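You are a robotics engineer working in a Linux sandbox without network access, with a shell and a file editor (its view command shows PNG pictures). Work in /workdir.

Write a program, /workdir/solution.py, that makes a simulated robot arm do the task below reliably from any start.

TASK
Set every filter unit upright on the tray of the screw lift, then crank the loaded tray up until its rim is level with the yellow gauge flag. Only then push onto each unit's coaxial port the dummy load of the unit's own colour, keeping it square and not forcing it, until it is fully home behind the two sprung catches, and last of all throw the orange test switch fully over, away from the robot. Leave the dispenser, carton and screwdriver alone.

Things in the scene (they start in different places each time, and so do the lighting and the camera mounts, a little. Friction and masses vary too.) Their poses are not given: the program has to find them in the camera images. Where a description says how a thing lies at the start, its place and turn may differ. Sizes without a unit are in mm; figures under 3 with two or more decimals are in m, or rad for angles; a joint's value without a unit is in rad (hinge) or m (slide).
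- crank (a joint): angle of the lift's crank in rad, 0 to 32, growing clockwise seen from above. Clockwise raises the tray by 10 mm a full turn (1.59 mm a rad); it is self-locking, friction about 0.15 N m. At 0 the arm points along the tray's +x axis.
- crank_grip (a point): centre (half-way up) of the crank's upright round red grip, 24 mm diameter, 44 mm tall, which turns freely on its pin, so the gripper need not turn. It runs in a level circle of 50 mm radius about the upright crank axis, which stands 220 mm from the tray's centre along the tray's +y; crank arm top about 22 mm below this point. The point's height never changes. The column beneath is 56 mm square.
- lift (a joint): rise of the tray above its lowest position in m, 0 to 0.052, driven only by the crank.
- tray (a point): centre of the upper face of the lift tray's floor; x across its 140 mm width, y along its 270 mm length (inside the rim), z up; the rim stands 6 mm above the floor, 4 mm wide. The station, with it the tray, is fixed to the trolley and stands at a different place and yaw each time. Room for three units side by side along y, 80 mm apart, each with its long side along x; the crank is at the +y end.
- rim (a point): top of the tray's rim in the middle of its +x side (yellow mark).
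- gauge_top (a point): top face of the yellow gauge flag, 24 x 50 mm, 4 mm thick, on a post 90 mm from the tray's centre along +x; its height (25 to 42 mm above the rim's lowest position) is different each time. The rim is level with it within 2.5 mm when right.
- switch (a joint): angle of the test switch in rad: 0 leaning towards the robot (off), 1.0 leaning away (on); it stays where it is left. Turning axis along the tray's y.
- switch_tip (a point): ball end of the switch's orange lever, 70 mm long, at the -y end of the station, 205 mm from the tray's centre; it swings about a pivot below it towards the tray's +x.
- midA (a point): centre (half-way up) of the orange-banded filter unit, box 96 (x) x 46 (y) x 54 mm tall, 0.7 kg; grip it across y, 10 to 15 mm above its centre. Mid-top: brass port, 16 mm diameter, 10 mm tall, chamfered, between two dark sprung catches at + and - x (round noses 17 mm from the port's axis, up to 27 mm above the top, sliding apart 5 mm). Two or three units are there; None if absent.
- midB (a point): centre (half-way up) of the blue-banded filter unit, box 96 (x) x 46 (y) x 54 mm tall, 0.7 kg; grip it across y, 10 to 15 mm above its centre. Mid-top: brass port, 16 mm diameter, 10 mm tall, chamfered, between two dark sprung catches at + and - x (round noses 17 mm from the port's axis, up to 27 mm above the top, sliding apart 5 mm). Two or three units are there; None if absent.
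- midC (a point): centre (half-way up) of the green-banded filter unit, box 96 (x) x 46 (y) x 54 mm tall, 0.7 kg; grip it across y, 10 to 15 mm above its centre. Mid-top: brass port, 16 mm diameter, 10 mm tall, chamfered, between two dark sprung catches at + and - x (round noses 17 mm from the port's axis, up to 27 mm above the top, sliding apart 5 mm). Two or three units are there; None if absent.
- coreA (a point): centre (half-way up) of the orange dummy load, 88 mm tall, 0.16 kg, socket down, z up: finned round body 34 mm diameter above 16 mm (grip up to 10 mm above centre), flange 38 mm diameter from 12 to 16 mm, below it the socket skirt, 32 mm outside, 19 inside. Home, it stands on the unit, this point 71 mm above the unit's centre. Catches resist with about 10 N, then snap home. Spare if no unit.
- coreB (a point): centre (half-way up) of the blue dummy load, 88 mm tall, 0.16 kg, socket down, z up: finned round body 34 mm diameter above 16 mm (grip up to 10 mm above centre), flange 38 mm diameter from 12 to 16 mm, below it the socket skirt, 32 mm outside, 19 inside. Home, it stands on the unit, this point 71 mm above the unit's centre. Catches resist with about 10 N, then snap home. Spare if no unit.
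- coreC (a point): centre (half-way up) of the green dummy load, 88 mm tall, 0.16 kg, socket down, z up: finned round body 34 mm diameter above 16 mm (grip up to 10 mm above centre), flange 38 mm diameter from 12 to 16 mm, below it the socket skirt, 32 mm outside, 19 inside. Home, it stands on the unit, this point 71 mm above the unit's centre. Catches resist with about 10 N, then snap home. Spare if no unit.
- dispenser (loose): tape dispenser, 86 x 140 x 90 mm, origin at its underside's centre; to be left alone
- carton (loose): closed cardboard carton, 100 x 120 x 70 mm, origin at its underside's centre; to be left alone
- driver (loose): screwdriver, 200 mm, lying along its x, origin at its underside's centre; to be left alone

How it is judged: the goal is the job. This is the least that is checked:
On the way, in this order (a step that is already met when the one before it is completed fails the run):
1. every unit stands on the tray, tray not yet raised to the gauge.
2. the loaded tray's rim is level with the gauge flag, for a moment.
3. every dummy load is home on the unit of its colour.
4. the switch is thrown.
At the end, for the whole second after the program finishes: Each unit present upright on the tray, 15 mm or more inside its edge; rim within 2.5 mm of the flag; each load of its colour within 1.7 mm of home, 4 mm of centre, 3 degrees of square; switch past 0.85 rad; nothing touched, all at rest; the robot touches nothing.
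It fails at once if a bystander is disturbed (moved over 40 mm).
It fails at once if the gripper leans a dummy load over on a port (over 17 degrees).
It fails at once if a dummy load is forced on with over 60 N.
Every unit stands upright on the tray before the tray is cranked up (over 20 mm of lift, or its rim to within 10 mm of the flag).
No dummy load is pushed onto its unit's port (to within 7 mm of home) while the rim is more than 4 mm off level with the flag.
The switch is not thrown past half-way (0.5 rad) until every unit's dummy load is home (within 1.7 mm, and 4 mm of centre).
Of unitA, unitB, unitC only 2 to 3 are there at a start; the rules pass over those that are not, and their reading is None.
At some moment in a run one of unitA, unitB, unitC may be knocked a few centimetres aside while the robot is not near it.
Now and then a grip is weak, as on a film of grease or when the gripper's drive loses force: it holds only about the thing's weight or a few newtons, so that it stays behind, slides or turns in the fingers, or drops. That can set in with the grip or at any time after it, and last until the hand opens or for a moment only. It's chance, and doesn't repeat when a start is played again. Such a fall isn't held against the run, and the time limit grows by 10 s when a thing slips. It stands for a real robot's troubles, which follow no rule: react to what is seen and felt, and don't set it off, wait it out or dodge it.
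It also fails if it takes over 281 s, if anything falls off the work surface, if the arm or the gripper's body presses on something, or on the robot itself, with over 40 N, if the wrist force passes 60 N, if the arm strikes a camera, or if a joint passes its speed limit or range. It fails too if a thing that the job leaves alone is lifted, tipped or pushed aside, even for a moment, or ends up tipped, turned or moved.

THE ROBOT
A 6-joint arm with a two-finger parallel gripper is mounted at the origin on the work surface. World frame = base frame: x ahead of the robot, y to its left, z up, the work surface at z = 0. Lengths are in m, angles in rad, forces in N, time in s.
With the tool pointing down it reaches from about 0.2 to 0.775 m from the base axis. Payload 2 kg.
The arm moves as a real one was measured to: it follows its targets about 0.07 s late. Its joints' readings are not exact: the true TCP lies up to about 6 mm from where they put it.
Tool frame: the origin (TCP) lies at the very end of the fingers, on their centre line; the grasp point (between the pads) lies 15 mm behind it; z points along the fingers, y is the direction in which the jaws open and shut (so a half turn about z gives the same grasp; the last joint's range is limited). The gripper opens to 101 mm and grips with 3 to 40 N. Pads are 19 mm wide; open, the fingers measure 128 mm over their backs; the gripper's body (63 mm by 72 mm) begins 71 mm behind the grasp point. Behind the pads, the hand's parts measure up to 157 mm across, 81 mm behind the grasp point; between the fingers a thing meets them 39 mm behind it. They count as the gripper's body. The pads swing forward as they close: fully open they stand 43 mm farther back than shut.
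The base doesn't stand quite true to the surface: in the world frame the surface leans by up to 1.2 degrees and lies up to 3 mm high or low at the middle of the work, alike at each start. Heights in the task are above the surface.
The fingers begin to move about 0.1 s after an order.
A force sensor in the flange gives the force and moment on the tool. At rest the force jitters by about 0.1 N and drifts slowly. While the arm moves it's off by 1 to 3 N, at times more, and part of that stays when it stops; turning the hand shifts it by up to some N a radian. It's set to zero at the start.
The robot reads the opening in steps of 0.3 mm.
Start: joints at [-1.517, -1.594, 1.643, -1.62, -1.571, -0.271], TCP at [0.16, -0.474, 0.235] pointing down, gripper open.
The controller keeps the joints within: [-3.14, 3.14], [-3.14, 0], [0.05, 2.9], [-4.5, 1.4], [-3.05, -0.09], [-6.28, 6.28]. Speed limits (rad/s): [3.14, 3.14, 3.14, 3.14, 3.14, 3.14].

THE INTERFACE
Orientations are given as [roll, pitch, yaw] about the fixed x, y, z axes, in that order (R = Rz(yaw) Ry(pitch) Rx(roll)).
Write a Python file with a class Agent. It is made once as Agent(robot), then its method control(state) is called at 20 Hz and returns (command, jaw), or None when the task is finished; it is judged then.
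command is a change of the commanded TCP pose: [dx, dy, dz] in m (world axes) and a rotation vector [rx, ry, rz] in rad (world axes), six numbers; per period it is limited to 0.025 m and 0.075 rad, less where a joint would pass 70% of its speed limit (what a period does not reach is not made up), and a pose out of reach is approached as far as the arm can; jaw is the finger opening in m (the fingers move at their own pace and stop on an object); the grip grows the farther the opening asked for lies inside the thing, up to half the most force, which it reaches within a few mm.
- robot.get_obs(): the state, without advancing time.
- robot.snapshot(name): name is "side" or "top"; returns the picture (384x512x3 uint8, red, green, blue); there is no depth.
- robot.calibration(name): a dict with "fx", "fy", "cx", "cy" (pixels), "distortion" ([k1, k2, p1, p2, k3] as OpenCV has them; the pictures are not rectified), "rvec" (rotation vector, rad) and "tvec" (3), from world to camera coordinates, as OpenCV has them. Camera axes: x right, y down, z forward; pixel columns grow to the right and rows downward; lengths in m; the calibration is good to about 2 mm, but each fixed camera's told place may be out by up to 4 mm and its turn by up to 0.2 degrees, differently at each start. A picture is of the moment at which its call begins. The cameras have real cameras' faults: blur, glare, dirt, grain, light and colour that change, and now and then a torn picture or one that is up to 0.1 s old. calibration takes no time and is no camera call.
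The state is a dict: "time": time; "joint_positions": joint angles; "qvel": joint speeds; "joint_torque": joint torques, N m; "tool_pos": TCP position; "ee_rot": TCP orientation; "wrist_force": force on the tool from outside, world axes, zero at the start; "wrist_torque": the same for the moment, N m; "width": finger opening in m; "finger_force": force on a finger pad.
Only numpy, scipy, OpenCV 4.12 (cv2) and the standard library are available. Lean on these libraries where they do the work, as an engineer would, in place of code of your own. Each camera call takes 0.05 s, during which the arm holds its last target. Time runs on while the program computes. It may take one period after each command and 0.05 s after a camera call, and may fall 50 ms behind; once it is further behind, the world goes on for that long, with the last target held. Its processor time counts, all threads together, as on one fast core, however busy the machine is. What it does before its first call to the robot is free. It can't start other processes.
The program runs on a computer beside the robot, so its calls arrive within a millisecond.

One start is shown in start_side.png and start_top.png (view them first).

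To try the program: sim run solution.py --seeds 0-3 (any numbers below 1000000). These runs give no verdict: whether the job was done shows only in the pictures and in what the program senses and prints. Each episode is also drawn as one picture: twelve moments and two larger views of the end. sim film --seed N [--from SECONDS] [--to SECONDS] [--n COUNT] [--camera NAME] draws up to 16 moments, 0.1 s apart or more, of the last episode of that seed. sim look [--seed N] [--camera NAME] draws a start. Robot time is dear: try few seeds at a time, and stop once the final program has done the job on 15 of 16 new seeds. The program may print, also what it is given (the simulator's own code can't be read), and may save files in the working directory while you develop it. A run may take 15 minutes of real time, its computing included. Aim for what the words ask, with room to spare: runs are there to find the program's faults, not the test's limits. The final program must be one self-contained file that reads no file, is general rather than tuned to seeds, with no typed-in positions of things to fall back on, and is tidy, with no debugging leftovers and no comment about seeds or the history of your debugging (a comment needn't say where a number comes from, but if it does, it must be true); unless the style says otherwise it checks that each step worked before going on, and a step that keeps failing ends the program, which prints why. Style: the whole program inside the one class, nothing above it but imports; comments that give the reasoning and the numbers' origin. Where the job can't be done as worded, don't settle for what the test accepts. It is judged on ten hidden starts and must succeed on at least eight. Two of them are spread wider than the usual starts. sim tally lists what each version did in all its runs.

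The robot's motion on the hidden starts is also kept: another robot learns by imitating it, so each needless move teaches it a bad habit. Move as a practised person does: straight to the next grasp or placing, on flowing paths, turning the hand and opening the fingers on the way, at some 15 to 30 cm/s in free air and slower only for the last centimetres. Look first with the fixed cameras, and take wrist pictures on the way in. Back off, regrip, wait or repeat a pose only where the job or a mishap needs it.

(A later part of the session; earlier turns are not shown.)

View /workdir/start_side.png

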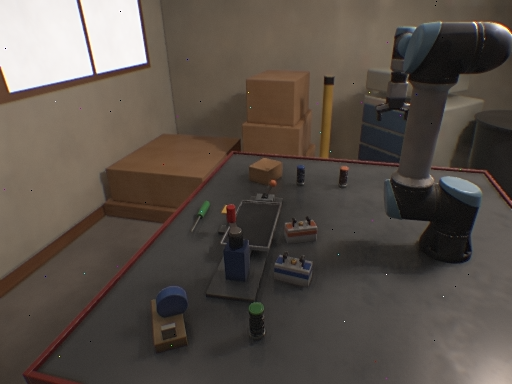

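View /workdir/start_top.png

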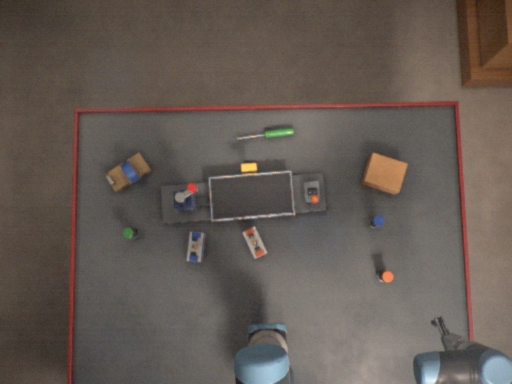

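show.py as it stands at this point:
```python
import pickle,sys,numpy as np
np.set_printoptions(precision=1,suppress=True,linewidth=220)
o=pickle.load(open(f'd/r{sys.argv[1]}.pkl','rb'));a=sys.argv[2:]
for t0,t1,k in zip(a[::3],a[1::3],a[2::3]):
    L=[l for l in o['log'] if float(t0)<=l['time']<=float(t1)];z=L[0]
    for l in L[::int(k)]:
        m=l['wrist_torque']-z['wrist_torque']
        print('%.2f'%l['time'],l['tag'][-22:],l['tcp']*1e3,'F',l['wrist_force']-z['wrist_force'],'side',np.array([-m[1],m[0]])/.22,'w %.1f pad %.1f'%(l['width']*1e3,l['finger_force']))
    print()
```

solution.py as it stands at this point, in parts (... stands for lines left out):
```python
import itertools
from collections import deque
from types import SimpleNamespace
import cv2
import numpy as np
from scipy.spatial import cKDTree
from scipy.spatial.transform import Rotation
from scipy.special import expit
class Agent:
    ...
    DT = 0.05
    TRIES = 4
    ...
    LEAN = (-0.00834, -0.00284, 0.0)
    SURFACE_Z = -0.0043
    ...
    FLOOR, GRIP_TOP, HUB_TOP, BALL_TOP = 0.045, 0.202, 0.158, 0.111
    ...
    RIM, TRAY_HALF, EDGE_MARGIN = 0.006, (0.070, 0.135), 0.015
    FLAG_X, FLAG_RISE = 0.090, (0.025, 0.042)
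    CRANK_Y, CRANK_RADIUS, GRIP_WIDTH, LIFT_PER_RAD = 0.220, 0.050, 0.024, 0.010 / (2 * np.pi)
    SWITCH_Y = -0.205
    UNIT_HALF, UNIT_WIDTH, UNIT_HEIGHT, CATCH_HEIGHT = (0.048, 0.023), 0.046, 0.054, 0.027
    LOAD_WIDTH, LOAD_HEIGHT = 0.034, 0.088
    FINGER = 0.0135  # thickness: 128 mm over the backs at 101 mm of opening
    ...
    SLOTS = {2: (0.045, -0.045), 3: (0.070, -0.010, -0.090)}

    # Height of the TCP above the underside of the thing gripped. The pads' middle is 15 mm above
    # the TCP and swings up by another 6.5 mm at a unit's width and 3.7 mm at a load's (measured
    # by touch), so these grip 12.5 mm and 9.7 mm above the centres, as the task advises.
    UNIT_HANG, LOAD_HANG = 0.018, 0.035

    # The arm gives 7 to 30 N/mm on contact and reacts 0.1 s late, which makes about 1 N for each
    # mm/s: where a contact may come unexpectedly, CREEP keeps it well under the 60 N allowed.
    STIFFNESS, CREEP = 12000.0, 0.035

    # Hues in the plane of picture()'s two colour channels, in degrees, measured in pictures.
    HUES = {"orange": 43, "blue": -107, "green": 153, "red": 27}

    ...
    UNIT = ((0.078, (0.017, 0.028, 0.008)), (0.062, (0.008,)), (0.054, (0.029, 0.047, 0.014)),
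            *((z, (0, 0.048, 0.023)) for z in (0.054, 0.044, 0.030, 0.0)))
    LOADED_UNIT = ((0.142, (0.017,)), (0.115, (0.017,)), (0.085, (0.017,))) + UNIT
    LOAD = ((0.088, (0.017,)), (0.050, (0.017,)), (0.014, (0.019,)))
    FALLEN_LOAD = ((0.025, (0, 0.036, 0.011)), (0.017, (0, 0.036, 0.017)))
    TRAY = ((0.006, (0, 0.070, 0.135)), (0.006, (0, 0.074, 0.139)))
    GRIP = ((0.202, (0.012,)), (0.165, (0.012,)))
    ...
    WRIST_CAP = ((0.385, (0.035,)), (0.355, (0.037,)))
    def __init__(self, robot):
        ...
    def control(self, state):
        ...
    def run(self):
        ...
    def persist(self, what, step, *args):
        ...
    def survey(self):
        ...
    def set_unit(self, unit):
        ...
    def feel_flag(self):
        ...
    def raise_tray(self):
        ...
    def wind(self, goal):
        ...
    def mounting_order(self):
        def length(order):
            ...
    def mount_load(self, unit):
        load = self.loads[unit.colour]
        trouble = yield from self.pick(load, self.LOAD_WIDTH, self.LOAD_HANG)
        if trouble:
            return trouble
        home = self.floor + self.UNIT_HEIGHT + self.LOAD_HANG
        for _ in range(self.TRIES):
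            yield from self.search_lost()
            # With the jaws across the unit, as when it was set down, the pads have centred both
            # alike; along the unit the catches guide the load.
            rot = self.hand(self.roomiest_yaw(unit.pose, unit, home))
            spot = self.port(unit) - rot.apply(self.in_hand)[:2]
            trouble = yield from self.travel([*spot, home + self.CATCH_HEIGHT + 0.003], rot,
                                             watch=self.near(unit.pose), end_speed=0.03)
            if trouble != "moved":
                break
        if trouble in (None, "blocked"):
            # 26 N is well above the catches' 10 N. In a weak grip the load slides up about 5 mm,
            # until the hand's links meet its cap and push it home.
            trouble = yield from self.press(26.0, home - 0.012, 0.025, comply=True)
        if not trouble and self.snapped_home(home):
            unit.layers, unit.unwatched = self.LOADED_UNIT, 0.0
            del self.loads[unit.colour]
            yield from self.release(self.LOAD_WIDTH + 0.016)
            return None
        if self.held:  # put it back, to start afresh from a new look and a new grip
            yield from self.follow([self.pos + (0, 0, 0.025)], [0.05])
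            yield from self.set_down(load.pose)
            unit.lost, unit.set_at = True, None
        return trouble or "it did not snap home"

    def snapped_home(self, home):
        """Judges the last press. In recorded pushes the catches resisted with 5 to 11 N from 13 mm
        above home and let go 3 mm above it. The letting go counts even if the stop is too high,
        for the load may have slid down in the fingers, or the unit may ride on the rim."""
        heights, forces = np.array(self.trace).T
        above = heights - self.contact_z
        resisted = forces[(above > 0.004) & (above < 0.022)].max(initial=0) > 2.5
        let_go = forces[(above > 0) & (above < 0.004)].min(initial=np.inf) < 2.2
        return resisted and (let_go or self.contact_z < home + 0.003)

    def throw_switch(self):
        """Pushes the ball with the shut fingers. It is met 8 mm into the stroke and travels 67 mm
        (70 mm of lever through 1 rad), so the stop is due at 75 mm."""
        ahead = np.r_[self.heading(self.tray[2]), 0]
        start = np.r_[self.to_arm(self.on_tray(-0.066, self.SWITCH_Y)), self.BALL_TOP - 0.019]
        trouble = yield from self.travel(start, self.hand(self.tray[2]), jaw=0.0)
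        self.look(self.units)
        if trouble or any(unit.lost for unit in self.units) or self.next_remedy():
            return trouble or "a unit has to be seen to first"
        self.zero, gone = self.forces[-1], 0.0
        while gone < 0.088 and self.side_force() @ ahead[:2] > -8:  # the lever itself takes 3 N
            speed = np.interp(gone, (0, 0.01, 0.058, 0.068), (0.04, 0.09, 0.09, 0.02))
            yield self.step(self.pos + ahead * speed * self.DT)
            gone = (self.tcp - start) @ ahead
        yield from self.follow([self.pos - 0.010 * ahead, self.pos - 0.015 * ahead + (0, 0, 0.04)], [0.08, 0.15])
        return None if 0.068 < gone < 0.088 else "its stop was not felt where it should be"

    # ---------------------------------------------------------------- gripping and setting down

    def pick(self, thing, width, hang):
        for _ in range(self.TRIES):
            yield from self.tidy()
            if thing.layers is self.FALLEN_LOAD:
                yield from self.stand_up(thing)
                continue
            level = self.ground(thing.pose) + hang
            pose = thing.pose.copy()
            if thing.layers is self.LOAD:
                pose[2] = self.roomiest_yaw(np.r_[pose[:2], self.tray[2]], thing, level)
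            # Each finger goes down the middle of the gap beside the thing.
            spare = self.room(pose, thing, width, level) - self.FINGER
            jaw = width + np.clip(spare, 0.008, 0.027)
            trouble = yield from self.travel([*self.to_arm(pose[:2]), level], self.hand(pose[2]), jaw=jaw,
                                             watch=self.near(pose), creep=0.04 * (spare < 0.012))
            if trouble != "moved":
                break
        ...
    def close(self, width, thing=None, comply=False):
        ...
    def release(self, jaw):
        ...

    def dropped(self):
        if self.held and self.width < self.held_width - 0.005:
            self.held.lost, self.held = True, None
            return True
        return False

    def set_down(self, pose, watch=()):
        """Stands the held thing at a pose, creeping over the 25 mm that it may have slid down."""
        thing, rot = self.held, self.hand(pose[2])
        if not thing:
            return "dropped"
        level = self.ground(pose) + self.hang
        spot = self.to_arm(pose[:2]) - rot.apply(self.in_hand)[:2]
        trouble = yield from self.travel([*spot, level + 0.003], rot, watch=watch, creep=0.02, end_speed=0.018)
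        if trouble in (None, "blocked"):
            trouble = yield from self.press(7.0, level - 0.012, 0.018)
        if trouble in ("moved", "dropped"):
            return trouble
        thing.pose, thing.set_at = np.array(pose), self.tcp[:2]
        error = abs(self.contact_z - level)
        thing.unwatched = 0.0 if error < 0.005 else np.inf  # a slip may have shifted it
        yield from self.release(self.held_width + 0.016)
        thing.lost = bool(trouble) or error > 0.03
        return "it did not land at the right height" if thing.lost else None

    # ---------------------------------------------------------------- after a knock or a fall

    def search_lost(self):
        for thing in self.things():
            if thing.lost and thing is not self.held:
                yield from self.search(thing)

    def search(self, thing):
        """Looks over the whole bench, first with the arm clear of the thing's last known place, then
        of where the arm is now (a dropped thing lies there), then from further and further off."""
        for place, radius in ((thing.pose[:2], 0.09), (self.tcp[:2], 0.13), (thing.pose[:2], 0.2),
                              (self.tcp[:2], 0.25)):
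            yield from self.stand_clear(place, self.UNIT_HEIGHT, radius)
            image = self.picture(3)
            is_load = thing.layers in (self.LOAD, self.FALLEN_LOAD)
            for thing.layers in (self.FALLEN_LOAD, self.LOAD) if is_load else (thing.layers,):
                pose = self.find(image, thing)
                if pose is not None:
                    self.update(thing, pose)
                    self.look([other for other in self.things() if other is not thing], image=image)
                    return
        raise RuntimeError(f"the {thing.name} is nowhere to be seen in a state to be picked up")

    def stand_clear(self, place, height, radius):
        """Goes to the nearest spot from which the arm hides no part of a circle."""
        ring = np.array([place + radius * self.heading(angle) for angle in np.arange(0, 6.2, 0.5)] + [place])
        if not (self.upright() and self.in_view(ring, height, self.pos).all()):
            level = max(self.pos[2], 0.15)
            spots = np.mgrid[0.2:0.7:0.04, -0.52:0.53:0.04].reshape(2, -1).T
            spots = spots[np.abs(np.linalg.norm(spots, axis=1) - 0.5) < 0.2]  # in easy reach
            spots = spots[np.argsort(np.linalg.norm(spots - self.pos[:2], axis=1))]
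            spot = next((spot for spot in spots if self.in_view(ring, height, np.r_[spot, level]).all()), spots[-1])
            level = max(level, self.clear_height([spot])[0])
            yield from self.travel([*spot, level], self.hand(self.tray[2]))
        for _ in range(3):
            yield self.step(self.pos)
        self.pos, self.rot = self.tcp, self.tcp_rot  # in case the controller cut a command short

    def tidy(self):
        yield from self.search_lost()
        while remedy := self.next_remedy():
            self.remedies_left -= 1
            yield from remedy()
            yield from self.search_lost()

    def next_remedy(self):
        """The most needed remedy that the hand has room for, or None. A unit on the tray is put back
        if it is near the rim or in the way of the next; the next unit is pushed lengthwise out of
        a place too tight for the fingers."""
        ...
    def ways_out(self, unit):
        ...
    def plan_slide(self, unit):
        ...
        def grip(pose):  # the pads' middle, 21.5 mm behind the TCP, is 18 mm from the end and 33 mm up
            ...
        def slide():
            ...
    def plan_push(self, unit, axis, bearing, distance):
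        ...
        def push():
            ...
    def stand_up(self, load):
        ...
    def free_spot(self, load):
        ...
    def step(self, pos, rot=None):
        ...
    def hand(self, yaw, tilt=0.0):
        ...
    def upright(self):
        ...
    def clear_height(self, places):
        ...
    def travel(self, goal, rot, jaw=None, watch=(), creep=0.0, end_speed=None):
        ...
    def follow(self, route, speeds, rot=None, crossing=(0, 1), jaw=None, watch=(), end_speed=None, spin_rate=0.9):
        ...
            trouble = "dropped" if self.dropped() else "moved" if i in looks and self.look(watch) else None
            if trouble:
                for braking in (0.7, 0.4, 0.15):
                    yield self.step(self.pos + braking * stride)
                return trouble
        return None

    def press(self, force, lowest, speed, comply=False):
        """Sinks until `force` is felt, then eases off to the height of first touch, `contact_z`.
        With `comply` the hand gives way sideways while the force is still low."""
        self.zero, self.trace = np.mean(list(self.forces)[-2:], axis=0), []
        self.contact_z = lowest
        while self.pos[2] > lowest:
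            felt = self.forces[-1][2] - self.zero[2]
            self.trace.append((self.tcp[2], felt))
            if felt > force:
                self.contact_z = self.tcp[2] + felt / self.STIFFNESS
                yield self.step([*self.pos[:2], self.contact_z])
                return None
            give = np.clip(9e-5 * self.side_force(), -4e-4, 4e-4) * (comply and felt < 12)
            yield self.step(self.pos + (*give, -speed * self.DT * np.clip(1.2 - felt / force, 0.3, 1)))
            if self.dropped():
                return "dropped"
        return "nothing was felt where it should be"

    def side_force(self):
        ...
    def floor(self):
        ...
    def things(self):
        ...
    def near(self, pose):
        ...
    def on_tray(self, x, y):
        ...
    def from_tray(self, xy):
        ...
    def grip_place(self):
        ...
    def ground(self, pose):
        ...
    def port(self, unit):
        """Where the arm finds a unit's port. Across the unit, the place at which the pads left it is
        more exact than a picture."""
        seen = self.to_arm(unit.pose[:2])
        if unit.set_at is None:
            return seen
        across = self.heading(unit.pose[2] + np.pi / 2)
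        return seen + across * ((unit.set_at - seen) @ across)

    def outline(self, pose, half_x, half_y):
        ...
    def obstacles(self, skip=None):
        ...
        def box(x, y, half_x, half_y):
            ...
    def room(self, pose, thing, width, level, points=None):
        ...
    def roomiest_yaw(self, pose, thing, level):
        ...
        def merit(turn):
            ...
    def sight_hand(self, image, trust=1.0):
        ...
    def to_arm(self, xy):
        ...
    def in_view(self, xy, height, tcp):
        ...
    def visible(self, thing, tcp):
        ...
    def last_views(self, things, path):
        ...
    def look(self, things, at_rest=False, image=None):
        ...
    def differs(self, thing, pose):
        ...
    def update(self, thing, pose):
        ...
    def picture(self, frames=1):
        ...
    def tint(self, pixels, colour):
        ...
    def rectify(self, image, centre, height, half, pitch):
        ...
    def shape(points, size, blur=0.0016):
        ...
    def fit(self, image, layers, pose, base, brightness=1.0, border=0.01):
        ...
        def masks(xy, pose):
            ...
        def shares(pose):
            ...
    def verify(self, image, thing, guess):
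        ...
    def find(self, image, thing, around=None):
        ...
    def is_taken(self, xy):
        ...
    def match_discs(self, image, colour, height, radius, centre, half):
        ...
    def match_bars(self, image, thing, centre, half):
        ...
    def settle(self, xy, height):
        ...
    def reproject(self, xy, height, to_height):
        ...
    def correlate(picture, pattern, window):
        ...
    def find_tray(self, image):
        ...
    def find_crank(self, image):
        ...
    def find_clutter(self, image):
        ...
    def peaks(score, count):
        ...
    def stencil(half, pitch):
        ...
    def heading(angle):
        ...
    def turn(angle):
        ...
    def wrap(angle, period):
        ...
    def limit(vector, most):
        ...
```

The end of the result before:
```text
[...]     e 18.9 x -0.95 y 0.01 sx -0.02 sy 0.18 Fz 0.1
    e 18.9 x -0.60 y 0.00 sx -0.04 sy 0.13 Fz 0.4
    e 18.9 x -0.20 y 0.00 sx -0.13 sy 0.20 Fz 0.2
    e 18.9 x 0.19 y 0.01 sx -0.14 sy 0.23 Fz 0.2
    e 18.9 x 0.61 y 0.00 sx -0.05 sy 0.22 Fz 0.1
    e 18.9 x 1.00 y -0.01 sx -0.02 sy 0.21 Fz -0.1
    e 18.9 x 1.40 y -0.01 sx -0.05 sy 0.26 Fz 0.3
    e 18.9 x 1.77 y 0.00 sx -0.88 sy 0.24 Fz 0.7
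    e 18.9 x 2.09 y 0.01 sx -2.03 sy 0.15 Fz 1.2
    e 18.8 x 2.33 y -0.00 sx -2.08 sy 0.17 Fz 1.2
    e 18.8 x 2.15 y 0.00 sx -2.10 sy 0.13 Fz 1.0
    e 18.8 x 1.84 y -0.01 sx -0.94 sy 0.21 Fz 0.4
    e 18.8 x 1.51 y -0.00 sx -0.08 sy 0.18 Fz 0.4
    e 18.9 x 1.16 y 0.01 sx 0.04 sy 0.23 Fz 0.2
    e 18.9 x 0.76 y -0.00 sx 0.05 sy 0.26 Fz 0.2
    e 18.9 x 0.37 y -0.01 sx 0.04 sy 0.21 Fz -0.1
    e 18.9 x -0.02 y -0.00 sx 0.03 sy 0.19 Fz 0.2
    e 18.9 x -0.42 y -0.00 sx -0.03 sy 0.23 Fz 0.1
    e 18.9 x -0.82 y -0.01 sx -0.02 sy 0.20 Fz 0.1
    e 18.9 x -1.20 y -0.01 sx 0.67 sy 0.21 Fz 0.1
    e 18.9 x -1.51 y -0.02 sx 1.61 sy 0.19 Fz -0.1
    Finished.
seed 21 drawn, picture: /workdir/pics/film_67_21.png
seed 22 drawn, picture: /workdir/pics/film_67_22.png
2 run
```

```bash
cd /workdir && cat > e3.py <<'E'
exec(open('ed.py').read())
a=s.index('''        if trouble in (None, "blocked"):
            # 26 N is well''');b=s.index('    def throw_switch')
s=s[:a]+'''        if trouble in (None, "blocked"):
            trouble = yield from self.insert(home, np.r_[self.heading(unit.pose[2]), 0])
        if not trouble:
            unit.layers, unit.unwatched = self.LOADED_UNIT, 0.0
            del self.loads[unit.colour]
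            yield from self.release(self.LOAD_WIDTH + 0.016)
        elif self.held:  # put it back, to start afresh from a new look and a new grip
            yield from self.follow([self.pos + (0, 0, 0.025)], [0.05])
            yield from self.set_down(load.pose)
            load.lost, unit.lost, unit.set_at = True, True, None
        return trouble

    def insert(self, home, along):
        """Pushes the load on with up to 26 N, well above the catches' 10 N, giving way sideways. In a
        weak grip it slides up about 5 mm, until the hand's links meet its cap and push it home."""
        self.zero, trace, centred = np.mean(list(self.forces)[-2:], axis=0), [], False
        while (felt := self.forces[-1][2] - self.zero[2]) < 26:
            above, side = self.tcp[2] - home, self.side_force()
            trace.append((self.tcp[2], felt))
            if self.dropped() or above < -0.012:
                return "no stop was felt" if self.held else "dropped"
            # The flange meets the catches 14 mm above home. About 2 mm off centre it can stick on one,
            # and at 14 N the load turns in the fingers: hence slowly there, and a halt at 9 N.
            if felt > 9 and above > 0.009 and np.linalg.norm(side) > 1.5 and not centred:
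                centred = True
                yield from self.centre_between_catches(along * np.copysign(1, side @ along[:2]))
                continue
            speed = (0.012 if 0.011 < above < 0.018 else 0.025) * np.clip(1.2 - felt / 26, 0.3, 1)
            give = np.clip(1.3e-4 * side, -4e-4, 4e-4) * (felt < 12)
            yield self.step(self.pos + (*give, -speed * self.DT))
        stop = self.tcp[2] + felt / self.STIFFNESS
        yield self.step([*self.pos[:2], stop])
        return None if self.snapped_home(trace, stop, home) else "it did not snap home"

    def centre_between_catches(self, along):
        """Lifts the flange clear and feels for each catch with the skirt; a catch yields at 2 N."""
        start, touches = np.r_[self.pos[:2], self.tcp[2] + 0.005], []
        for _ in range(2):
            yield self.step(start)
        for way in (along, -along):
            while (self.pos - start) @ way < 0.009:
                yield self.step(self.pos + 0.0008 * way)
                if self.side_force() @ way[:2] < -0.7:
                    touches.append((self.tcp - start) @ along)
                    break
        middle = start + along * (np.mean(touches) if len(touches) == 2 else 0)
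        for _ in range(2):
            yield self.step(middle)

    @staticmethod
    def snapped_home(trace, stop, home):
        """In recorded pushes the catches resisted with 5 to 11 N from 14 mm above home and let go
        3 mm above it. The letting go counts even if the stop is too high, for the load may have
        slid down in the fingers, or the unit may ride on the rim."""
        heights, forces = np.array(trace).T
        above = heights - stop
        resisted = forces[(above > 0.004) & (above < 0.022)].max(initial=0) > 2.5
        let_go = forces[(above > 0) & (above < 0.004)].min(initial=np.inf) < 2.2
        return resisted and (let_go or stop < home + 0.003)

'''+s[b:]
R('''    def press(self, force, lowest, speed, comply=False):
        """Sinks until `force` is felt, then eases off to the height of first touch, `contact_z`.
        With `comply` the hand gives way sideways while the force is still low."""
        self.zero, self.trace = np.mean(list(self.forces)[-2:], axis=0), []
        self.contact_z = lowest
''','''    def press(self, force, lowest, speed):
        """Sinks until `force` is felt, then eases off to the height of first touch, `contact_z`."""
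        self.zero, self.contact_z = np.mean(list(self.forces)[-2:], axis=0), lowest
''')
R('''            self.trace.append((self.tcp[2], felt))
''','')
R('''            give = np.clip(9e-5 * self.side_force(), -4e-4, 4e-4) * (comply and felt < 12)
            yield self.step(self.pos + (*give, -speed * self.DT * np.clip(1.2 - felt / force, 0.3, 1)))
''','''            yield self.step(self.pos - (0, 0, speed * self.DT * np.clip(1.2 - felt / force, 0.3, 1)))
''')
R('''        seen = self.to_arm(unit.pose[:2])
        if unit.set_at''','''        seen = self.to_arm(unit.pose[:2]) - (0.001, 0)  # the mean error of recorded pushes
        if unit.set_at''')
W()
t=open('tail.py').read()
a=t.index('    def snapped_home');b=t.index('    def set_down')
t=t[:a]+'''    def snapped_home(s, trace, stop, home):
        h, f = np.array(trace).T; a = h - stop; ok = Base.snapped_home(trace, stop, home)
        print('%.1f mount e %.1f peak %.1f dip %.1f gave' % (s.t, (stop - home) * 1e3, f[(a > .004) & (a < .022)].max(initial=0), f[(a > 0) & (a < .004)].min(initial=99)), np.round((s.pos - s.p0)[:2] * 1e3, 1), ok); return ok
    def insert(s, home, along):
        s.p0 = s.pos.copy(); return (yield from Base.insert(s, home, along))
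    def centre_between_catches(s, along):
        p = s.pos.copy(); yield from Base.centre_between_catches(s, along); print('%.1f centred by' % s.t, np.round((s.pos - p)[:2] * 1e3, 1))
'''+t[b:]
open('tail.py','w').write(t)
E
python3 e3.py
cat > probe.py <<'E'

Dev = Agent
class Agent(Dev):
    def run(s):
        s.survey(); s.crank = -s.FLOOR / s.LIFT_PER_RAD; s.tidy = lambda: iter(())
        for unit, s.dx in zip(s.units, (0.0035, -0.003, 0.002)):
            print('offset', s.dx)
            print((yield from s.mount_load(unit)))
    def port(s, unit): return Dev.port(s, unit) + s.dx * s.heading(unit.pose[2])
E
cat solution.py tail.py probe.py > pb.py; sim run pb.py --seeds 21-22
```

```text
seed 21: ran (20.56 s, 0.91 s of it while the program computed)
  peaks (forces smoothed over 0.04 s; joint_speed as a share of its limit): {'wrist_N': 25.36, 'joint_speed': 0.3}
  printed:
    offset 0.0035
    10.1 centred by [-2.4  0.8]
    11.3 mount e 1.8 peak 9.6 dip 0.6 gave [-2.6  1.2] True
    None
    offset -0.003
    19.0 mount e -0.5 peak 11.6 dip 2.8 gave [ 3.8 -0.2] True
    None
    Finished.
    key 869759 flag 93.0 [[-173.0, -252.0, -13.0], [-191.0, 135.0, 15.0]]
seed 22: ran (25.88 s, 0.98 s of it while the program computed)
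  peaks (forces smoothed over 0.04 s; joint_speed as a share of its limit): {'wrist_N': 27.18, 'joint_speed': 0.26}
  printed:
    offset 0.0035
    9.1 centred by [-2.3  1. ]
    10.3 mount e 1.6 peak 10.6 dip 0.6 gave [-4.6  0.9] True
    None
    offset -0.003
    dropped
    offset 0.002
    22.9 centred by [-2.1  0.2]
    24.3 mount e 0.9 peak 10.3 dip 3.0 gave [-2.6 -0.6] True
    None
    Finished.
    key 622969 flag 93.0 [[-165.0, 153.0, -24.0], [-199.0, 11.0, -21.0], [-57.0, 381.0, -7.0]]
seed 21 drawn, picture: /workdir/pics/film_69_21.png
seed 22 drawn, picture: /workdir/pics/film_69_22.png
2 run
```

```bash
cd /workdir && python3 show.py 622969 12.5 17 2 | head -50; python3 show.py 622969 22 24.5 1
```

```text
12.53 pick/travel/follow [457.1 317.1  35.9] F [0. 0. 0.] side [-0.  0.] w 60.9 pad 0.0
12.63 pick/close [457.2 317.1  35. ] F [0.3 0.3 0.2] side [-0.   0.1] w 60.9 pad 0.0
12.78 pick/close [457.2 317.1  35. ] F [ 0.4  0.2 -0.1] side [-0.1  0.1] w 49.8 pad 0.0
12.88 pick/close [457.2 317.1  35. ] F [0.4 0.3 0.3] side [-0.   0.1] w 37.0 pad 0.0
12.98 pick/close [457.3 317.1  35.1] F [-0.1 -0.4  2.1] side [-0.8 -1.2] w 33.2 pad 20.3
13.08 travel/follow [457.3 317.1  35.2] F [ 0.  -0.2  1.1] side [-0.5 -0.8] w 33.2 pad 20.2
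13.18 travel/follow [457.  317.   36.9] F [ 0.1  0.9 -1.6] side [-0.1  0.2] w 33.8 pad 5.5
13.28 travel/follow [456.9 317.   45.8] F [ 0.   1.  -1.7] side [-0.   0.5] w 33.8 pad 4.7
13.38 travel/follow [457.  317.1  62.7] F [-0.4  1.2 -1.7] side [-0.2  0.1] w 33.8 pad 3.5
13.48 travel/follow [457.2 317.1  82.7] F [ 0.2  0.2 -1.3] side [-0.2  0.2] w 33.2 pad 4.1
13.58 travel/follow [457.3 315.7 102.3] F [ 0.1  0.4 -0. ] side [-0.1 -0. ] w 23.9 pad 0.0
13.68 pick/travel/follow [457.3 314.1 114.7] F [0.7 0.9 0.9] side [-0.2 -0.1] w 23.9 pad 0.0
13.78 pick/travel/follow [457.  312.9 117.7] F [ 0.4  2.6 -1. ] side [-0.2  0.6] w 23.9 pad 0.0
13.88 pick/travel/follow [455.9 306.7 120.5] F [ 0.9  3.6 -0.9] side [-0.   1.2] w 23.9 pad 0.0
13.98 pick/travel/follow [454.  290.2 129. ] F [ 1.4  1.4 -1.5] side [-0.1  0.7] w 29.0 pad 0.0
14.08 pick/travel/follow [451.5 266.7 141.3] F [ 0.5  1.  -1.5] side [-0.2  0.2] w 41.8 pad 0.0
14.18 pick/travel/follow [448.8 242.  154. ] F [-0.1  1.   0.5] side [-0.2  0.2] w 54.5 pad 0.0
14.28 pick/travel/follow [446.  216.6 164.3] F [-0.2  1.1 -1.2] side [-0.3  0.2] w 60.9 pad 0.0
14.38 pick/travel/follow [443.  190.  169.3] F [ 0.6  1.5 -0.3] side [-0.1  0.3] w 60.9 pad 0.0
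14.48 pick/travel/follow [439.7 162.3 170.1] F [0.4 2.1 0.1] side [-0.2  0.2] w 60.9 pad 0.0
14.58 pick/travel/follow [436.5 134.5 170.1] F [1.  1.8 0.2] side [-0.1  0.2] w 60.9 pad 0.0
14.68 pick/travel/follow [433.3 106.7 169.8] F [ 0.4  1.7 -0.4] side [-0.   0.2] w 60.9 pad 0.0
14.78 pick/travel/follow [430.2  79.  168.4] F [0.  0.6 0. ] side [-0.1  0.1] w 60.9 pad 0.0
14.88 pick/travel/follow [427.   51.4 165.4] F [-0.6  0.6 -1.1] side [-0.2  0.1] w 60.9 pad 0.0
14.98 pick/travel/follow [423.8  23.8 161.5] F [ 0.7  2.5 -0.5] side [-0.2  0.2] w 60.9 pad 0.0
15.08 pick/travel/follow [420.6  -3.7 157.6] F [0.4 1.9 0.1] side [-0.1  0.2] w 60.9 pad 0.0
15.18 pick/travel/follow [417.5 -31.2 153.8] F [ 2.5  1.6 -0.5] side [-0.   0.2] w 60.9 pad 0.0
15.28 pick/travel/follow [414.3 -58.8 149.9] F [ 1.   1.7 -1.1] side [-0.2  0.3] w 60.9 pad 0.0
15.38 pick/travel/follow [411.2 -86.3 146. ] F [0.2 1.4 0.4] side [-0.2  0.2] w 60.9 pad 0.0
15.48 pick/travel/follow [ 408.  -113.9  142.1] F [ 0.   1.2 -0. ] side [-0.1  0.3] w 60.9 pad 0.0
15.58 pick/travel/follow [ 404.9 -141.4  138.2] F [-0.3  1.3  0.4] side [-0.1  0.3] w 60.9 pad 0.0
15.68 pick/travel/follow [ 401.7 -168.9  134.3] F [ 0.7 -0.7 -0.4] side [-0.   0.2] w 60.9 pad 0.0
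15.78 pick/travel/follow [ 398.5 -196.5  130.4] F [0.3 2.1 0.1] side [-0.1  0.3] w 60.9 pad 0.0
15.88 pick/travel/follow [ 395.4 -224.   126.5] F [ 0.1  2.  -0.4] side [-0.1  0.2] w 60.9 pad 0.0
15.98 pick/travel/follow [ 392.2 -251.5  122.6] F [ 0.6  1.1 -0.5] side [-0.1  0.2] w 60.9 pad 0.0
16.08 pick/travel/follow [ 389.3 -276.9  117.7] F [-0.2  0.5  1.4] side [-0.2 -0.6] w 60.9 pad 0.0
16.18 pick/travel/follow [ 387.4 -293.1  108.3] F [-0.6 -0.8  0.2] side [-0.2 -0.8] w 60.9 pad 0.0
16.28 pick/travel/follow [ 386.8 -298.1   93.6] F [-0.  -0.2  0.2] side [-0.  -0.1] w 60.9 pad 0.0
16.38 pick/travel/follow [ 386.7 -298.4   76.8] F [1.1 0.6 0.4] side [0.  0.3] w 60.9 pad 0.0
16.48 pick/travel/follow [ 386.7 -298.3   60.6] F [-0.4 -0.   0.5] side [-0.   0.2] w 60.9 pad 0.0
16.58 pick/travel/follow [ 386.6 -298.1   47.8] F [0.2 1.  0.1] side [-0.   0.3] w 60.9 pad 0.0
16.68 pick/travel/follow [ 386.6 -298.1   40. ] F [0.7 0.7 0.2] side [0.1 0.3] w 60.9 pad 0.0
16.78 pick/travel/follow [ 386.7 -298.2   36.2] F [0.2 1.1 0.2] side [-0.1  0.3] w 60.9 pad 0.0
16.88 pick/close [ 386.7 -298.2   35. ] F [0.1 1.2 0.1] side [-0.1  0.2] w 60.9 pad 0.0

22.03 centre_between_catches [550.6 367.5 106.6] F [0. 0. 0.] side [-0.  0.] w 33.5 pad 18.9
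22.08 centre_between_catches [549.8 367.6 106.6] F [0.  0.1 0.4] side [0.1 0.1] w 33.5 pad 18.9
22.13 centre_between_catches [549.  367.7 106.6] F [-0.1 -0.   0.2] side [0. 0.] w 33.5 pad 18.9
22.18 centre_between_catches [548.2 367.7 106.6] F [0.1 0.1 0.1] side [-0.  0.] w 33.5 pad 18.9
22.23 centre_between_catches [547.5 367.8 106.6] F [ 1.3 -0.1  0.4] side [2.5 0.1] w 33.5 pad 19.0
22.28 centre_between_catches [547.1 367.8 106.7] F [ 1.2  0.1 -0.2] side [ 2.7 -0. ] w 33.5 pad 18.9
22.33 centre_between_catches [547.4 367.8 106.8] F [ 1.4 -0.1 -0. ] side [ 2.7 -0.1] w 33.5 pad 18.9
22.38 centre_between_catches [548.  367.7 106.7] F [ 0.4  0.  -0.3] side [ 0.6 -0.2] w 33.5 pad 18.9
22.43 centre_between_catches [548.7 367.7 106.6] F [-0.4  0.8 -0.2] side [-0.   0.1] w 33.5 pad 18.9
22.48 centre_between_catches [549.5 367.6 106.6] F [-0.5  0.1  0.2] side [-0.  0.] w 33.5 pad 18.9
22.53 centre_between_catches [550.3 367.6 106.6] F [-0.7  0.   0.8] side [0.1 0.2] w 33.5 pad 18.9
22.58 centre_between_catches [551.1 367.5 106.6] F [-0.5  0.3  0.9] side [-0.   0.1] w 33.5 pad 18.9
22.63 centre_between_catches [551.8 367.4 106.6] F [-0.8 -0.2  0.3] side [0.  0.1] w 33.5 pad 18.9
22.68 centre_between_catches [552.7 367.4 106.6] F [-0.1 -0.1 -0.1] side [0.  0.1] w 33.5 pad 18.9
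22.73 centre_between_catches [553.4 367.3 106.6] F [-0.3 -0.1  0.1] side [-0.  0.] w 33.5 pad 18.9
22.78 centre_between_catches [554.2 367.3 106.6] F [-2.   0.1  1.1] side [-2.5  0.3] w 33.5 pad 19.0
22.83 centre_between_catches [554.2 367.3 106.5] F [-0.7  0.6  1.8] side [-1.2  0.8] w 33.5 pad 19.0
22.88 insert/insert [552.  367.4 106.5] F [-1.7  0.   1.3] side [-0.7  0.2] w 33.5 pad 18.9
22.93 insert/insert [550.9 367.6 106.5] F [-0.6 -0.3  0.6] side [-0.3  0.1] w 33.5 pad 18.9
22.98 insert/insert [550.7 367.6 106.2] F [-0.3 -0.3  0.6] side [-0.1  0.1] w 33.5 pad 18.9
23.03 insert/insert [550.6 367.6 105.6] F [0.1 0.1 0.4] side [0.  0.1] w 33.5 pad 18.9
23.08 insert/insert [550.6 367.6 105. ] F [ 0.4 -0.2  0.3] side [0.1 0. ] w 33.5 pad 18.9
23.13 insert/insert [550.6 367.6 104.4] F [-0.3  0.  -0.2] side [0.  0.1] w 33.5 pad 18.9
23.18 insert/insert [550.6 367.6 103.8] F [-0.4 -0.2  0.1] side [0. 0.] w 33.5 pad 18.9
23.23 insert/insert [550.6 367.5 103.1] F [-0.6 -0.   0.4] side [-0.   0.1] w 33.5 pad 18.9
23.28 insert/insert [550.6 367.5 102.6] F [-0.6 -0.1  1.8] side [0.4 0. ] w 33.5 pad 19.0
23.33 insert/insert [550.7 367.6 102.1] F [-0.1  0.1  3.1] side [ 0.8 -0.1] w 33.5 pad 19.1
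23.38 insert/insert [550.9 367.6 101.6] F [ 0.4 -0.1  4.3] side [ 1.6 -0.2] w 33.5 pad 19.2
23.43 insert/insert [551.1 367.5 101.2] F [-0.2 -0.   6.4] side [ 1.1 -0.7] w 33.5 pad 19.4
23.48 insert/insert [551.3 367.6 100.8] F [-0.9 -0.4  8.2] side [ 0.1 -1. ] w 33.5 pad 19.5
23.53 insert/insert [551.4 367.5 100.4] F [-0.9 -0.4  9.2] side [ 0.3 -0.5] w 33.5 pad 19.5
23.58 insert/insert [551.5 367.5  99.9] F [-1.1  0.5  7.5] side [-0.1  0.3] w 33.5 pad 19.4
23.63 insert/insert [551.4 367.5  99.2] F [-1.3  0.8  6.2] side [-0.2  0.6] w 33.5 pad 19.4
23.68 insert/insert [551.3 367.5  98.2] F [-1.  -0.3  4.9] side [-0.2  0.3] w 33.5 pad 19.2
23.73 insert/insert [551.2 367.5  96.9] F [ 0.1 -0.1  3.7] side [-0.1  0.3] w 33.5 pad 19.2
23.78 insert/insert [551.1 367.5  95.6] F [0.1 0.  3.6] side [-0.   0.2] w 33.5 pad 19.2
23.83 insert/insert [551.1 367.5  94.3] F [-0.2  0.3  3.9] side [-0.1  0.1] w 33.5 pad 19.2
23.88 insert/insert [551.1 367.5  93. ] F [-0.6  0.   4.8] side [-0.3 -0.9] w 33.5 pad 19.1
23.93 insert/insert [551.  367.3  91.7] F [-0.4 -2.3  2.6] side [-0.3 -3. ] w 33.5 pad 18.8
23.98 insert/insert [550.9 367.   90.3] F [-0.5 -2.7  3.4] side [-0.2 -3.5] w 33.5 pad 18.8
24.03 insert/insert [551.  366.8  89. ] F [-0.3 -1.8  6.7] side [ 0.7 -2.4] w 33.5 pad 19.2
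24.08 insert/insert [551.4 366.9  88.4] F [-1.1  0.3 15.1] side [-1.3  0.5] w 33.5 pad 19.3
24.13 insert/insert [551.7 367.   88. ] F [-2.9  0.5 21.9] side [-3.5  0.9] w 33.5 pad 19.6
24.18 insert/insert [551.9 367.1  87.8] F [-3.5  0.2 24.7] side [-4.   0.7] w 33.5 pad 19.7
24.23 insert/insert [552.1 367.2  87.6] F [-3.9  0.2 27.2] side [-4.1  0.3] w 33.5 pad 20.0
24.28 release [552.  367.2  87.9] F [-0.6  1.9 12. ] side [-0.  3.] w 33.5 pad 18.7
24.33 release [551.2 366.7  89.2] F [ 1.2 -0.  -0.5] side [2.4 0. ] w 33.2 pad 18.8
24.43 release [551.  366.5  89.9] F [-0.3  0.3  2.3] side [0.  0.2] w 38.3 pad 0.0
24.48  [551.  366.5  90. ] F [-0.2  0.2  2.2] side [0.  0.1] w 44.7 pad 0.0
```

```bash
cd /workdir && sed -i 's/let_go or stop < home + 0.003/let_go or stop < home + 0.004/' solution.py && cat solution.py tail.py > dev.py; sim run dev.py --seeds 21,22,24,25
```

```text
seed 21: ran (53.82 s, 1.17 s of it while the program computed)
  peaks (forces smoothed over 0.04 s; joint_speed as a share of its limit): {'wrist_N': 25.25, 'joint_speed': 0.27}
  printed:
    4.4 set e -67.8 dropped
    While setting the orange unit on the tray: dropped.
    4.4 search orange unit
    5.5 tray frame [-172. -247.] -14
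    The orange unit has moved 5 mm.
    32.9 mount e 0.2 peak 6.9 dip -0.9 gave [-0.1 -0.8] True
    40.9 mount e 1.0 peak 6.8 dip -0.8 gave [-0.3 -0.1] True
    43.0 tray frame [22. 37.] -1
    The orange unit has moved 24 mm.
    While throwing the switch: a unit has to be seen to first.
    Sliding the orange unit back to its place.
    Finished.
    key 869759 flag 84.7 [[0.0, 45.0, -1.0], [-1.0, -44.0, -0.0]]
seed 22: ran (65.69 s, 1.24 s of it while the program computed)
  peaks (forces smoothed over 0.04 s; joint_speed as a share of its limit): {'wrist_N': 24.78, 'joint_speed': 0.27}
  printed:
    16.2 set e 1.4 dropped
    While setting the green unit on the tray: dropped.
    16.2 search green unit
    23.6 set e 1.8 None
    42.1 mount e 1.0 peak 8.1 dip -0.6 gave [0.6 0.2] True
    49.5 mount e -1.1 peak 9.3 dip 0.0 gave [-1.   0.7] True
    58.6 centred by [-1.7 -0.1]
    59.9 mount e 0.7 peak 9.6 dip 0.6 gave [-2.8  0.6] True
    Finished.
    key 622969 flag 92.0 [[0.0, -10.0, -0.0], [-0.0, 70.0, -2.0], [1.0, -91.0, 1.0]]
seed 24: ran (63.9 s, 1.05 s of it while the program computed)
  peaks (forces smoothed over 0.04 s; joint_speed as a share of its limit): {'wrist_N': 25.63, 'joint_speed': 0.26}
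  printed:
    6.5 set e 2.6 None
    20.0 set e 1.5 None
    31.6 tray frame [   4. -107.] 1
    The blue unit has moved 16 mm.
    Sliding the blue unit back to its place.
    44.7 mount e 0.9 peak 7.8 dip 0.3 gave [0.6 0.2] True
    51.8 mount e 6.0 peak 6.9 dip -0.9 gave [1.1 0.1] True
    58.4 mount e 0.1 peak 8.1 dip -0.6 gave [0.3 0.5] True
    Finished.
    key 729210 flag 91.5 [[-2.0, 69.0, -1.0], [-0.0, -93.0, 0.0], [-1.0, -12.0, -0.0]]
seed 25: ran (68.57 s, 1.52 s of it while the program computed)
  peaks (forces smoothed over 0.04 s; joint_speed as a share of its limit): {'wrist_N': 26.25, 'joint_speed': 0.32}
  printed:
    4.5 set e -64.7 dropped
    While setting the blue unit on the tray: dropped.
    4.5 search blue unit
    8.4 set e -64.7 dropped
    While setting the blue unit on the tray: dropped.
    8.4 search blue unit
    15.3 set e 2.0 None
    48.1 mount e 1.2 peak 8.0 dip -0.3 gave [-0.9  0.3] True
    55.9 mount e 0.1 peak 8.4 dip 0.2 gave [ 0.2 -0.4] True
    62.9 mount e 0.9 peak 7.7 dip 0.1 gave [-0.3  0.3] True
    Finished.
    key 753022 flag 93.7 [[5.0, -10.0, -0.0], [-2.0, 67.0, -1.0], [1.0, -88.0, 1.0]]
seed 21 drawn, picture: /workdir/pics/film_73_21.png
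seed 22 drawn, picture: /workdir/pics/film_73_22.png
seed 24 drawn, picture: /workdir/pics/film_73_24.png
seed 25 drawn, picture: /workdir/pics/film_73_25.png
4 run
```

```bash
cd /workdir && cat > t6.py <<'E'
import pickle,numpy as np,glob,sys
np.set_printoptions(precision=1,suppress=True,linewidth=250)
for f in sorted(glob.glob('d/r*.pkl')):
    L=pickle.load(open(f,'rb'))['log']
    I=[i for i,l in enumerate(L) if l['tag'].endswith('feel_flag/press')]
    if not I: continue
    S=L[I[-1]-2:I[-1]+4];z=np.mean([L[i]['wrist_force'][2] for i in I[:2]])
    print(f[3:9],np.array([l['tcp'][2]*1e3 for l in S]),np.array([l['wrist_force'][2]-z for l in S]))
E
python3 t6.py; python3 show.py 729210 47 52 3
cat > probe.py <<'E'

Base = Agent
class Agent(Base):
    def run(s):
        s.survey()
        u = s.units[0]; s.sight_hand(s.picture())
        yield from s.travel([*s.on_tray(0, 0), .12], s.hand(s.tray[2])); yield from s.release(.05)
        yield from s.feel_flag(); print('flag', s.flag)
        print((yield from s.raise_tray()), s.crank)
        for x, y in ((.090, 0), (.068, .06), (.068, -.06), (.090, 0)):
            yield from s.travel([*s.to_arm(s.on_tray(x, y)), s.flag + .004], s.hand(s.tray[2]), jaw=0.)
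            yield from s.press(3., s.flag - .012, .004); print(x, y, '%.2f' % ((s.contact_z - s.flag) * 1e3))
E
cat solution.py probe.py > pb.py; sim run pb.py --seeds 21,25
```

View /workdir/pics/film_73_24.png

```text
117437 [84.2 83.1 82.6 82.8 83.5 84.4] [ 0.9  0.9 14.6  8.7  0.5  0.2]
163826 [77.6 76.3 75.3 75.4 75.8 76.5] [ 0.4  0.7  8.9 12.5  0.3 -0.2]
171528 [90.7 89.6 88.8 89.1 90.2 91.5] [ 0.3  0.6 27.6  6.4  0.3 -0.3]
248562 [79.8 78.7 78.4 78.6 79.5 80.6] [ 1.1  0.7 19.7  9.1  0.5 -0. ]
307123 [80.3 79.1 78.6 78.8 79.9 81.1] [ 0.1 -0.3 23.1 10.6 -0.3 -1. ]
525806 [84.1 82.8 82.1 82.3 83.3 84.5] [ 0.2 -0.2 22.6  6.8  0.3 -0.1]
560402 [79.3 78.  76.9 77.  77.5 78.3] [0.4 0.6 9.9 8.  0.6 0.2]
571571 [85.4 84.1 83.3 83.6 84.8 86.2] [ 0.5  0.4 29.   5.8  0.1 -0.8]
622969 [91.7 90.4 89.7 89.9 91.  92.4] [ 0.6  0.2 28.2  6.   0.2 -0.5]
729210 [91.8 90.6 90.  90.2 91.  92.1] [ 0.   0.  18.  10.7 -0.  -0.3]
753022 [94.2 92.9 92.1 92.2 93.  94.1] [ 0.2  0.6 19.4  9.4  0.3 -0.1]
844910 [87.9 86.7 85.6 85.7 86.5 87.5] [ 0.  -0.3 17.5  4.6 -1.1 -0.8]
857367 [89.4 88.1 86.8 86.8 87.5 88.4] [-0.2  0.2 13.1  9.9 -0.2 -0.5]
869759 [84.4 83.1 82.4 82.6 83.8 85.1] [-0.3  0.  28.4  6.  -0.4 -1.2]
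876562 [91.  89.8 89.2 89.4 90.1 91.1] [ 0.2 -0.2 15.   9.6 -1.1 -1.3]
47.00 oad/pick/travel/follow [413.7 139.3  53.7] F [0. 0. 0.] side [-0.  0.] w 60.9 pad 0.0
47.15 oad/pick/travel/follow [413.6 139.3  40.1] F [0.3 0.1 0.3] side [-0. -0.] w 60.9 pad 0.0
47.30 mount_load/pick/close [413.7 139.3  35.4] F [0.  0.1 0.9] side [-0. -0.] w 60.9 pad 0.0
47.50 mount_load/pick/close [413.8 139.3  35. ] F [0.2 0.4 0.4] side [0.1 0. ] w 49.8 pad 0.0
47.65 mount_load/pick/close [413.9 139.3  35.1] F [-0.9 -0.6  3.5] side [-1.2 -1.3] w 33.2 pad 20.3
47.80 unt_load/travel/follow [413.9 139.3  35.1] F [-0.4 -0.7  2. ] side [-0.5 -1.2] w 33.2 pad 20.2
47.95 unt_load/travel/follow [413.4 139.3  40.2] F [-0.3 -0.  -3.2] side [0.1 0. ] w 33.2 pad 19.9
48.10 unt_load/travel/follow [413.5 139.3  62.7] F [-0.9  0.4 -2.1] side [0.1 0. ] w 33.2 pad 19.8
48.25 unt_load/travel/follow [415.6 136.4  92.6] F [-0.1  0.2 -2.3] side [-0.3  0.7] w 33.2 pad 23.2
48.40 unt_load/travel/follow [425.7 119.6 122.5] F [-0.5  0.3 -1.2] side [-0.1  0.4] w 33.2 pad 23.2
48.55 unt_load/travel/follow [440.8  94.4 152. ] F [ 1.   0.9 -1.3] side [ 0.1 -0. ] w 33.2 pad 23.2
48.70 unt_load/travel/follow [456.1  68.8 181.6] F [-0.6 -0.9 -1.9] side [ 0.3 -0. ] w 33.2 pad 23.2
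48.90 unt_load/travel/follow [473.2  40.5 214.4] F [-1.7  2.8 -4.9] side [-1.   1.7] w 33.2 pad 23.3
49.05 unt_load/travel/follow [486.7  17.8 240.8] F [ 0.4  2.7 -1.4] side [0.1 0. ] w 33.2 pad 23.3
49.20 unt_load/travel/follow [502.3  -8.1 269.8] F [-1.3  0.6 -0.3] side [-0.1  0.2] w 33.2 pad 23.3
49.35 unt_load/travel/follow [520.2 -37.7 288. ] F [-0.7  0.4 -0.6] side [-0.1  0.3] w 33.2 pad 23.3
49.55 unt_load/travel/follow [541.1 -72.7 290.6] F [-1.1  1.  -0.6] side [-0.1  0.3] w 33.2 pad 23.3
49.70 unt_load/travel/follow [ 562.2 -108.   289.1] F [-0.2 -0.3 -0.6] side [ 0.4 -0.6] w 33.2 pad 23.3
49.85 unt_load/travel/follow [ 576.5 -132.   271.3] F [ 0.2  0.7 -0.1] side [ 0.5 -0.8] w 33.2 pad 23.3
50.00 unt_load/travel/follow [ 581.3 -140.3  235.9] F [-0.4  0.  -2.2] side [ 0.2 -0.2] w 33.2 pad 23.3
50.15 unt_load/travel/follow [ 582.4 -142.3  213.2] F [ 0.2  0.3 -1.5] side [ 0.1 -0.1] w 33.2 pad 23.3
50.30 unt_load/insert/insert [ 582.6 -142.5  204.5] F [-0.1  0.5 -1. ] side [-0.  0.] w 33.2 pad 23.3
50.45 unt_load/insert/insert [ 582.7 -142.5  200.5] F [ 0.7 -0.7 -0.9] side [0.1 0. ] w 33.2 pad 23.3
50.60 unt_load/insert/insert [ 582.7 -142.5  196.8] F [-0.8  0.6 -0.5] side [-0.1  0. ] w 33.2 pad 23.3
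50.75 unt_load/insert/insert [ 582.7 -142.5  193. ] F [-0.6  0.8 -0.6] side [0. 0.] w 33.2 pad 23.3
50.90 unt_load/insert/insert [ 583.2 -142.5  190.5] F [0.1 1.1 5.8] side [0.8 0.3] w 33.2 pad 23.9
51.05 unt_load/insert/insert [ 583.5 -142.5  188.6] F [-0.2 -0.1  2.9] side [ 0.6 -0.1] w 33.2 pad 23.8
51.20 unt_load/insert/insert [ 583.6 -142.5  186.6] F [0.2 0.6 1.9] side [0.6 0. ] w 33.2 pad 23.7
51.35 unt_load/insert/insert [ 583.7 -142.5  184.7] F [0.  0.9 2.4] side [0.3 0.1] w 33.2 pad 23.7
51.50 unt_load/insert/insert [ 583.7 -142.4  181. ] F [ 0.2 -0.3 -1.9] side [ 0.5 -0.1] w 33.2 pad 23.4
51.65 unt_load/insert/insert [ 584.2 -142.5  178.3] F [-4.7  3.9 22.2] side [-7.   4.8] w 33.2 pad 25.4
51.80 mount_load/release [ 583.9 -142.4  179.6] F [ 0.5  0.5 -0.8] side [0.8 0. ] w 33.2 pad 23.3
52.00 oad/pick/travel/follow [ 583.8 -142.4  180.5] F [-0.1  0.3  0.9] side [-0.1  0. ] w 49.8 pad 0.0

seed 21: ran (25.57 s, 0.88 s of it while the program computed)
  peaks (forces smoothed over 0.04 s; joint_speed as a share of its limit): {'wrist_N': 22.35, 'joint_speed': 0.26}
  printed:
    flag 0.08403839011588551
    None 20.75863273489991
    0.09 0 -1.00
    0.068 0.06 -0.31
    0.068 -0.06 -0.24
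    0.09 0 -1.10
    Finished.
seed 25: ran (26.72 s, 0.97 s of it while the program computed)
  peaks (forces smoothed over 0.04 s; joint_speed as a share of its limit): {'wrist_N': 20.87, 'joint_speed': 0.29}
  printed:
    flag 0.09336817158798139
    None 26.62070732136682
    0.09 0 -0.79
    0.068 0.06 -0.35
    0.068 -0.06 -0.37
    0.09 0 -0.80
    Finished.
seed 21 drawn, picture: /workdir/pics/film_75_21.png
seed 25 drawn, picture: /workdir/pics/film_75_25.png
2 run
```

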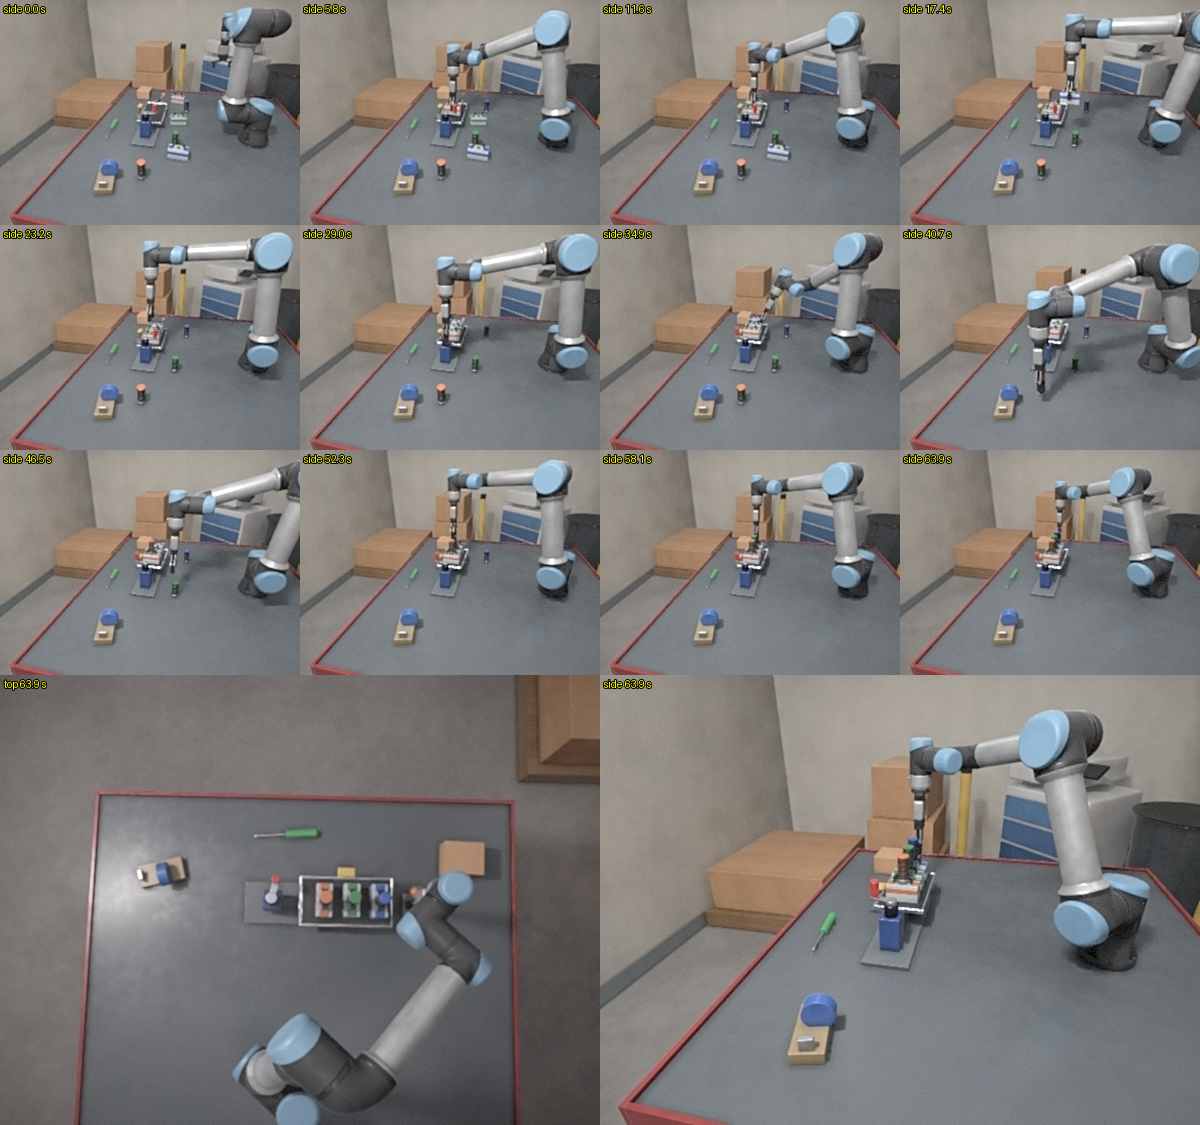

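```bash
cd /workdir && cat > e4.py <<'E'
exec(open('ed.py').read())
R('''        while self.pos[2] > lowest:
            felt = self.forces[-1][2] - self.zero[2]
            if felt > force:
                self.contact_z = self.tcp[2] + felt / self.STIFFNESS
''','''        last_free = self.tcp[2]
        while self.pos[2] > lowest:
            felt = self.forces[-1][2] - self.zero[2]
            last_free = self.tcp[2] if felt < 1.5 else last_free
            if felt > force:
                self.contact_z = min(self.tcp[2] + felt / self.STIFFNESS, last_free)
''')
R("# The arm gives 7 to 30 N/mm on contact","# The arm gives 7 to 40 N/mm on contact")
W()
E
python3 e4.py; awk 'length>120{print FILENAME": "FNR}' solution.py; python3 -m pyflakes solution.py 2>&1 | head; sim run solution.py --seeds 100-103
```

```text
seed 100: ran (64.64 s, 1.29 s of it while the program computed)
  peaks (forces smoothed over 0.04 s; joint_speed as a share of its limit): {'wrist_N': 24.59, 'joint_speed': 0.32}
  printed:
    The green unit has moved 20 mm.
    While setting the green unit on the tray: dropped.
    Finished.
seed 101: ran (52.63 s, 1.28 s of it while the program computed)
  peaks (forces smoothed over 0.04 s; joint_speed as a share of its limit): {'wrist_N': 24.93, 'joint_speed': 0.4}
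  printed:
    While mounting the orange load: dropped.
    The orange unit has moved 21 mm.
    Sliding the orange unit back to its place.
    Finished.
seed 102: ran (65.53 s, 1.23 s of it while the program computed)
  peaks (forces smoothed over 0.04 s; joint_speed as a share of its limit): {'wrist_N': 25.99, 'joint_speed': 0.42}
  printed:
    The blue unit has moved 34 mm.
    Sliding the blue unit back to its place.
    Finished.
seed 103: ran (66.28 s, 1.03 s of it while the program computed)
  peaks (forces smoothed over 0.04 s; joint_speed as a share of its limit): {'wrist_N': 25.41, 'joint_speed': 0.24}
  printed:
    The blue unit has moved 20 mm.
    Sliding the blue unit back to its place.
    Finished.
seed 100 drawn, picture: /workdir/pics/film_79_100.png
seed 101 drawn, picture: /workdir/pics/film_79_101.png
seed 102 drawn, picture: /workdir/pics/film_79_102.png
seed 103 drawn, picture: /workdir/pics/film_79_103.png
4 run
```

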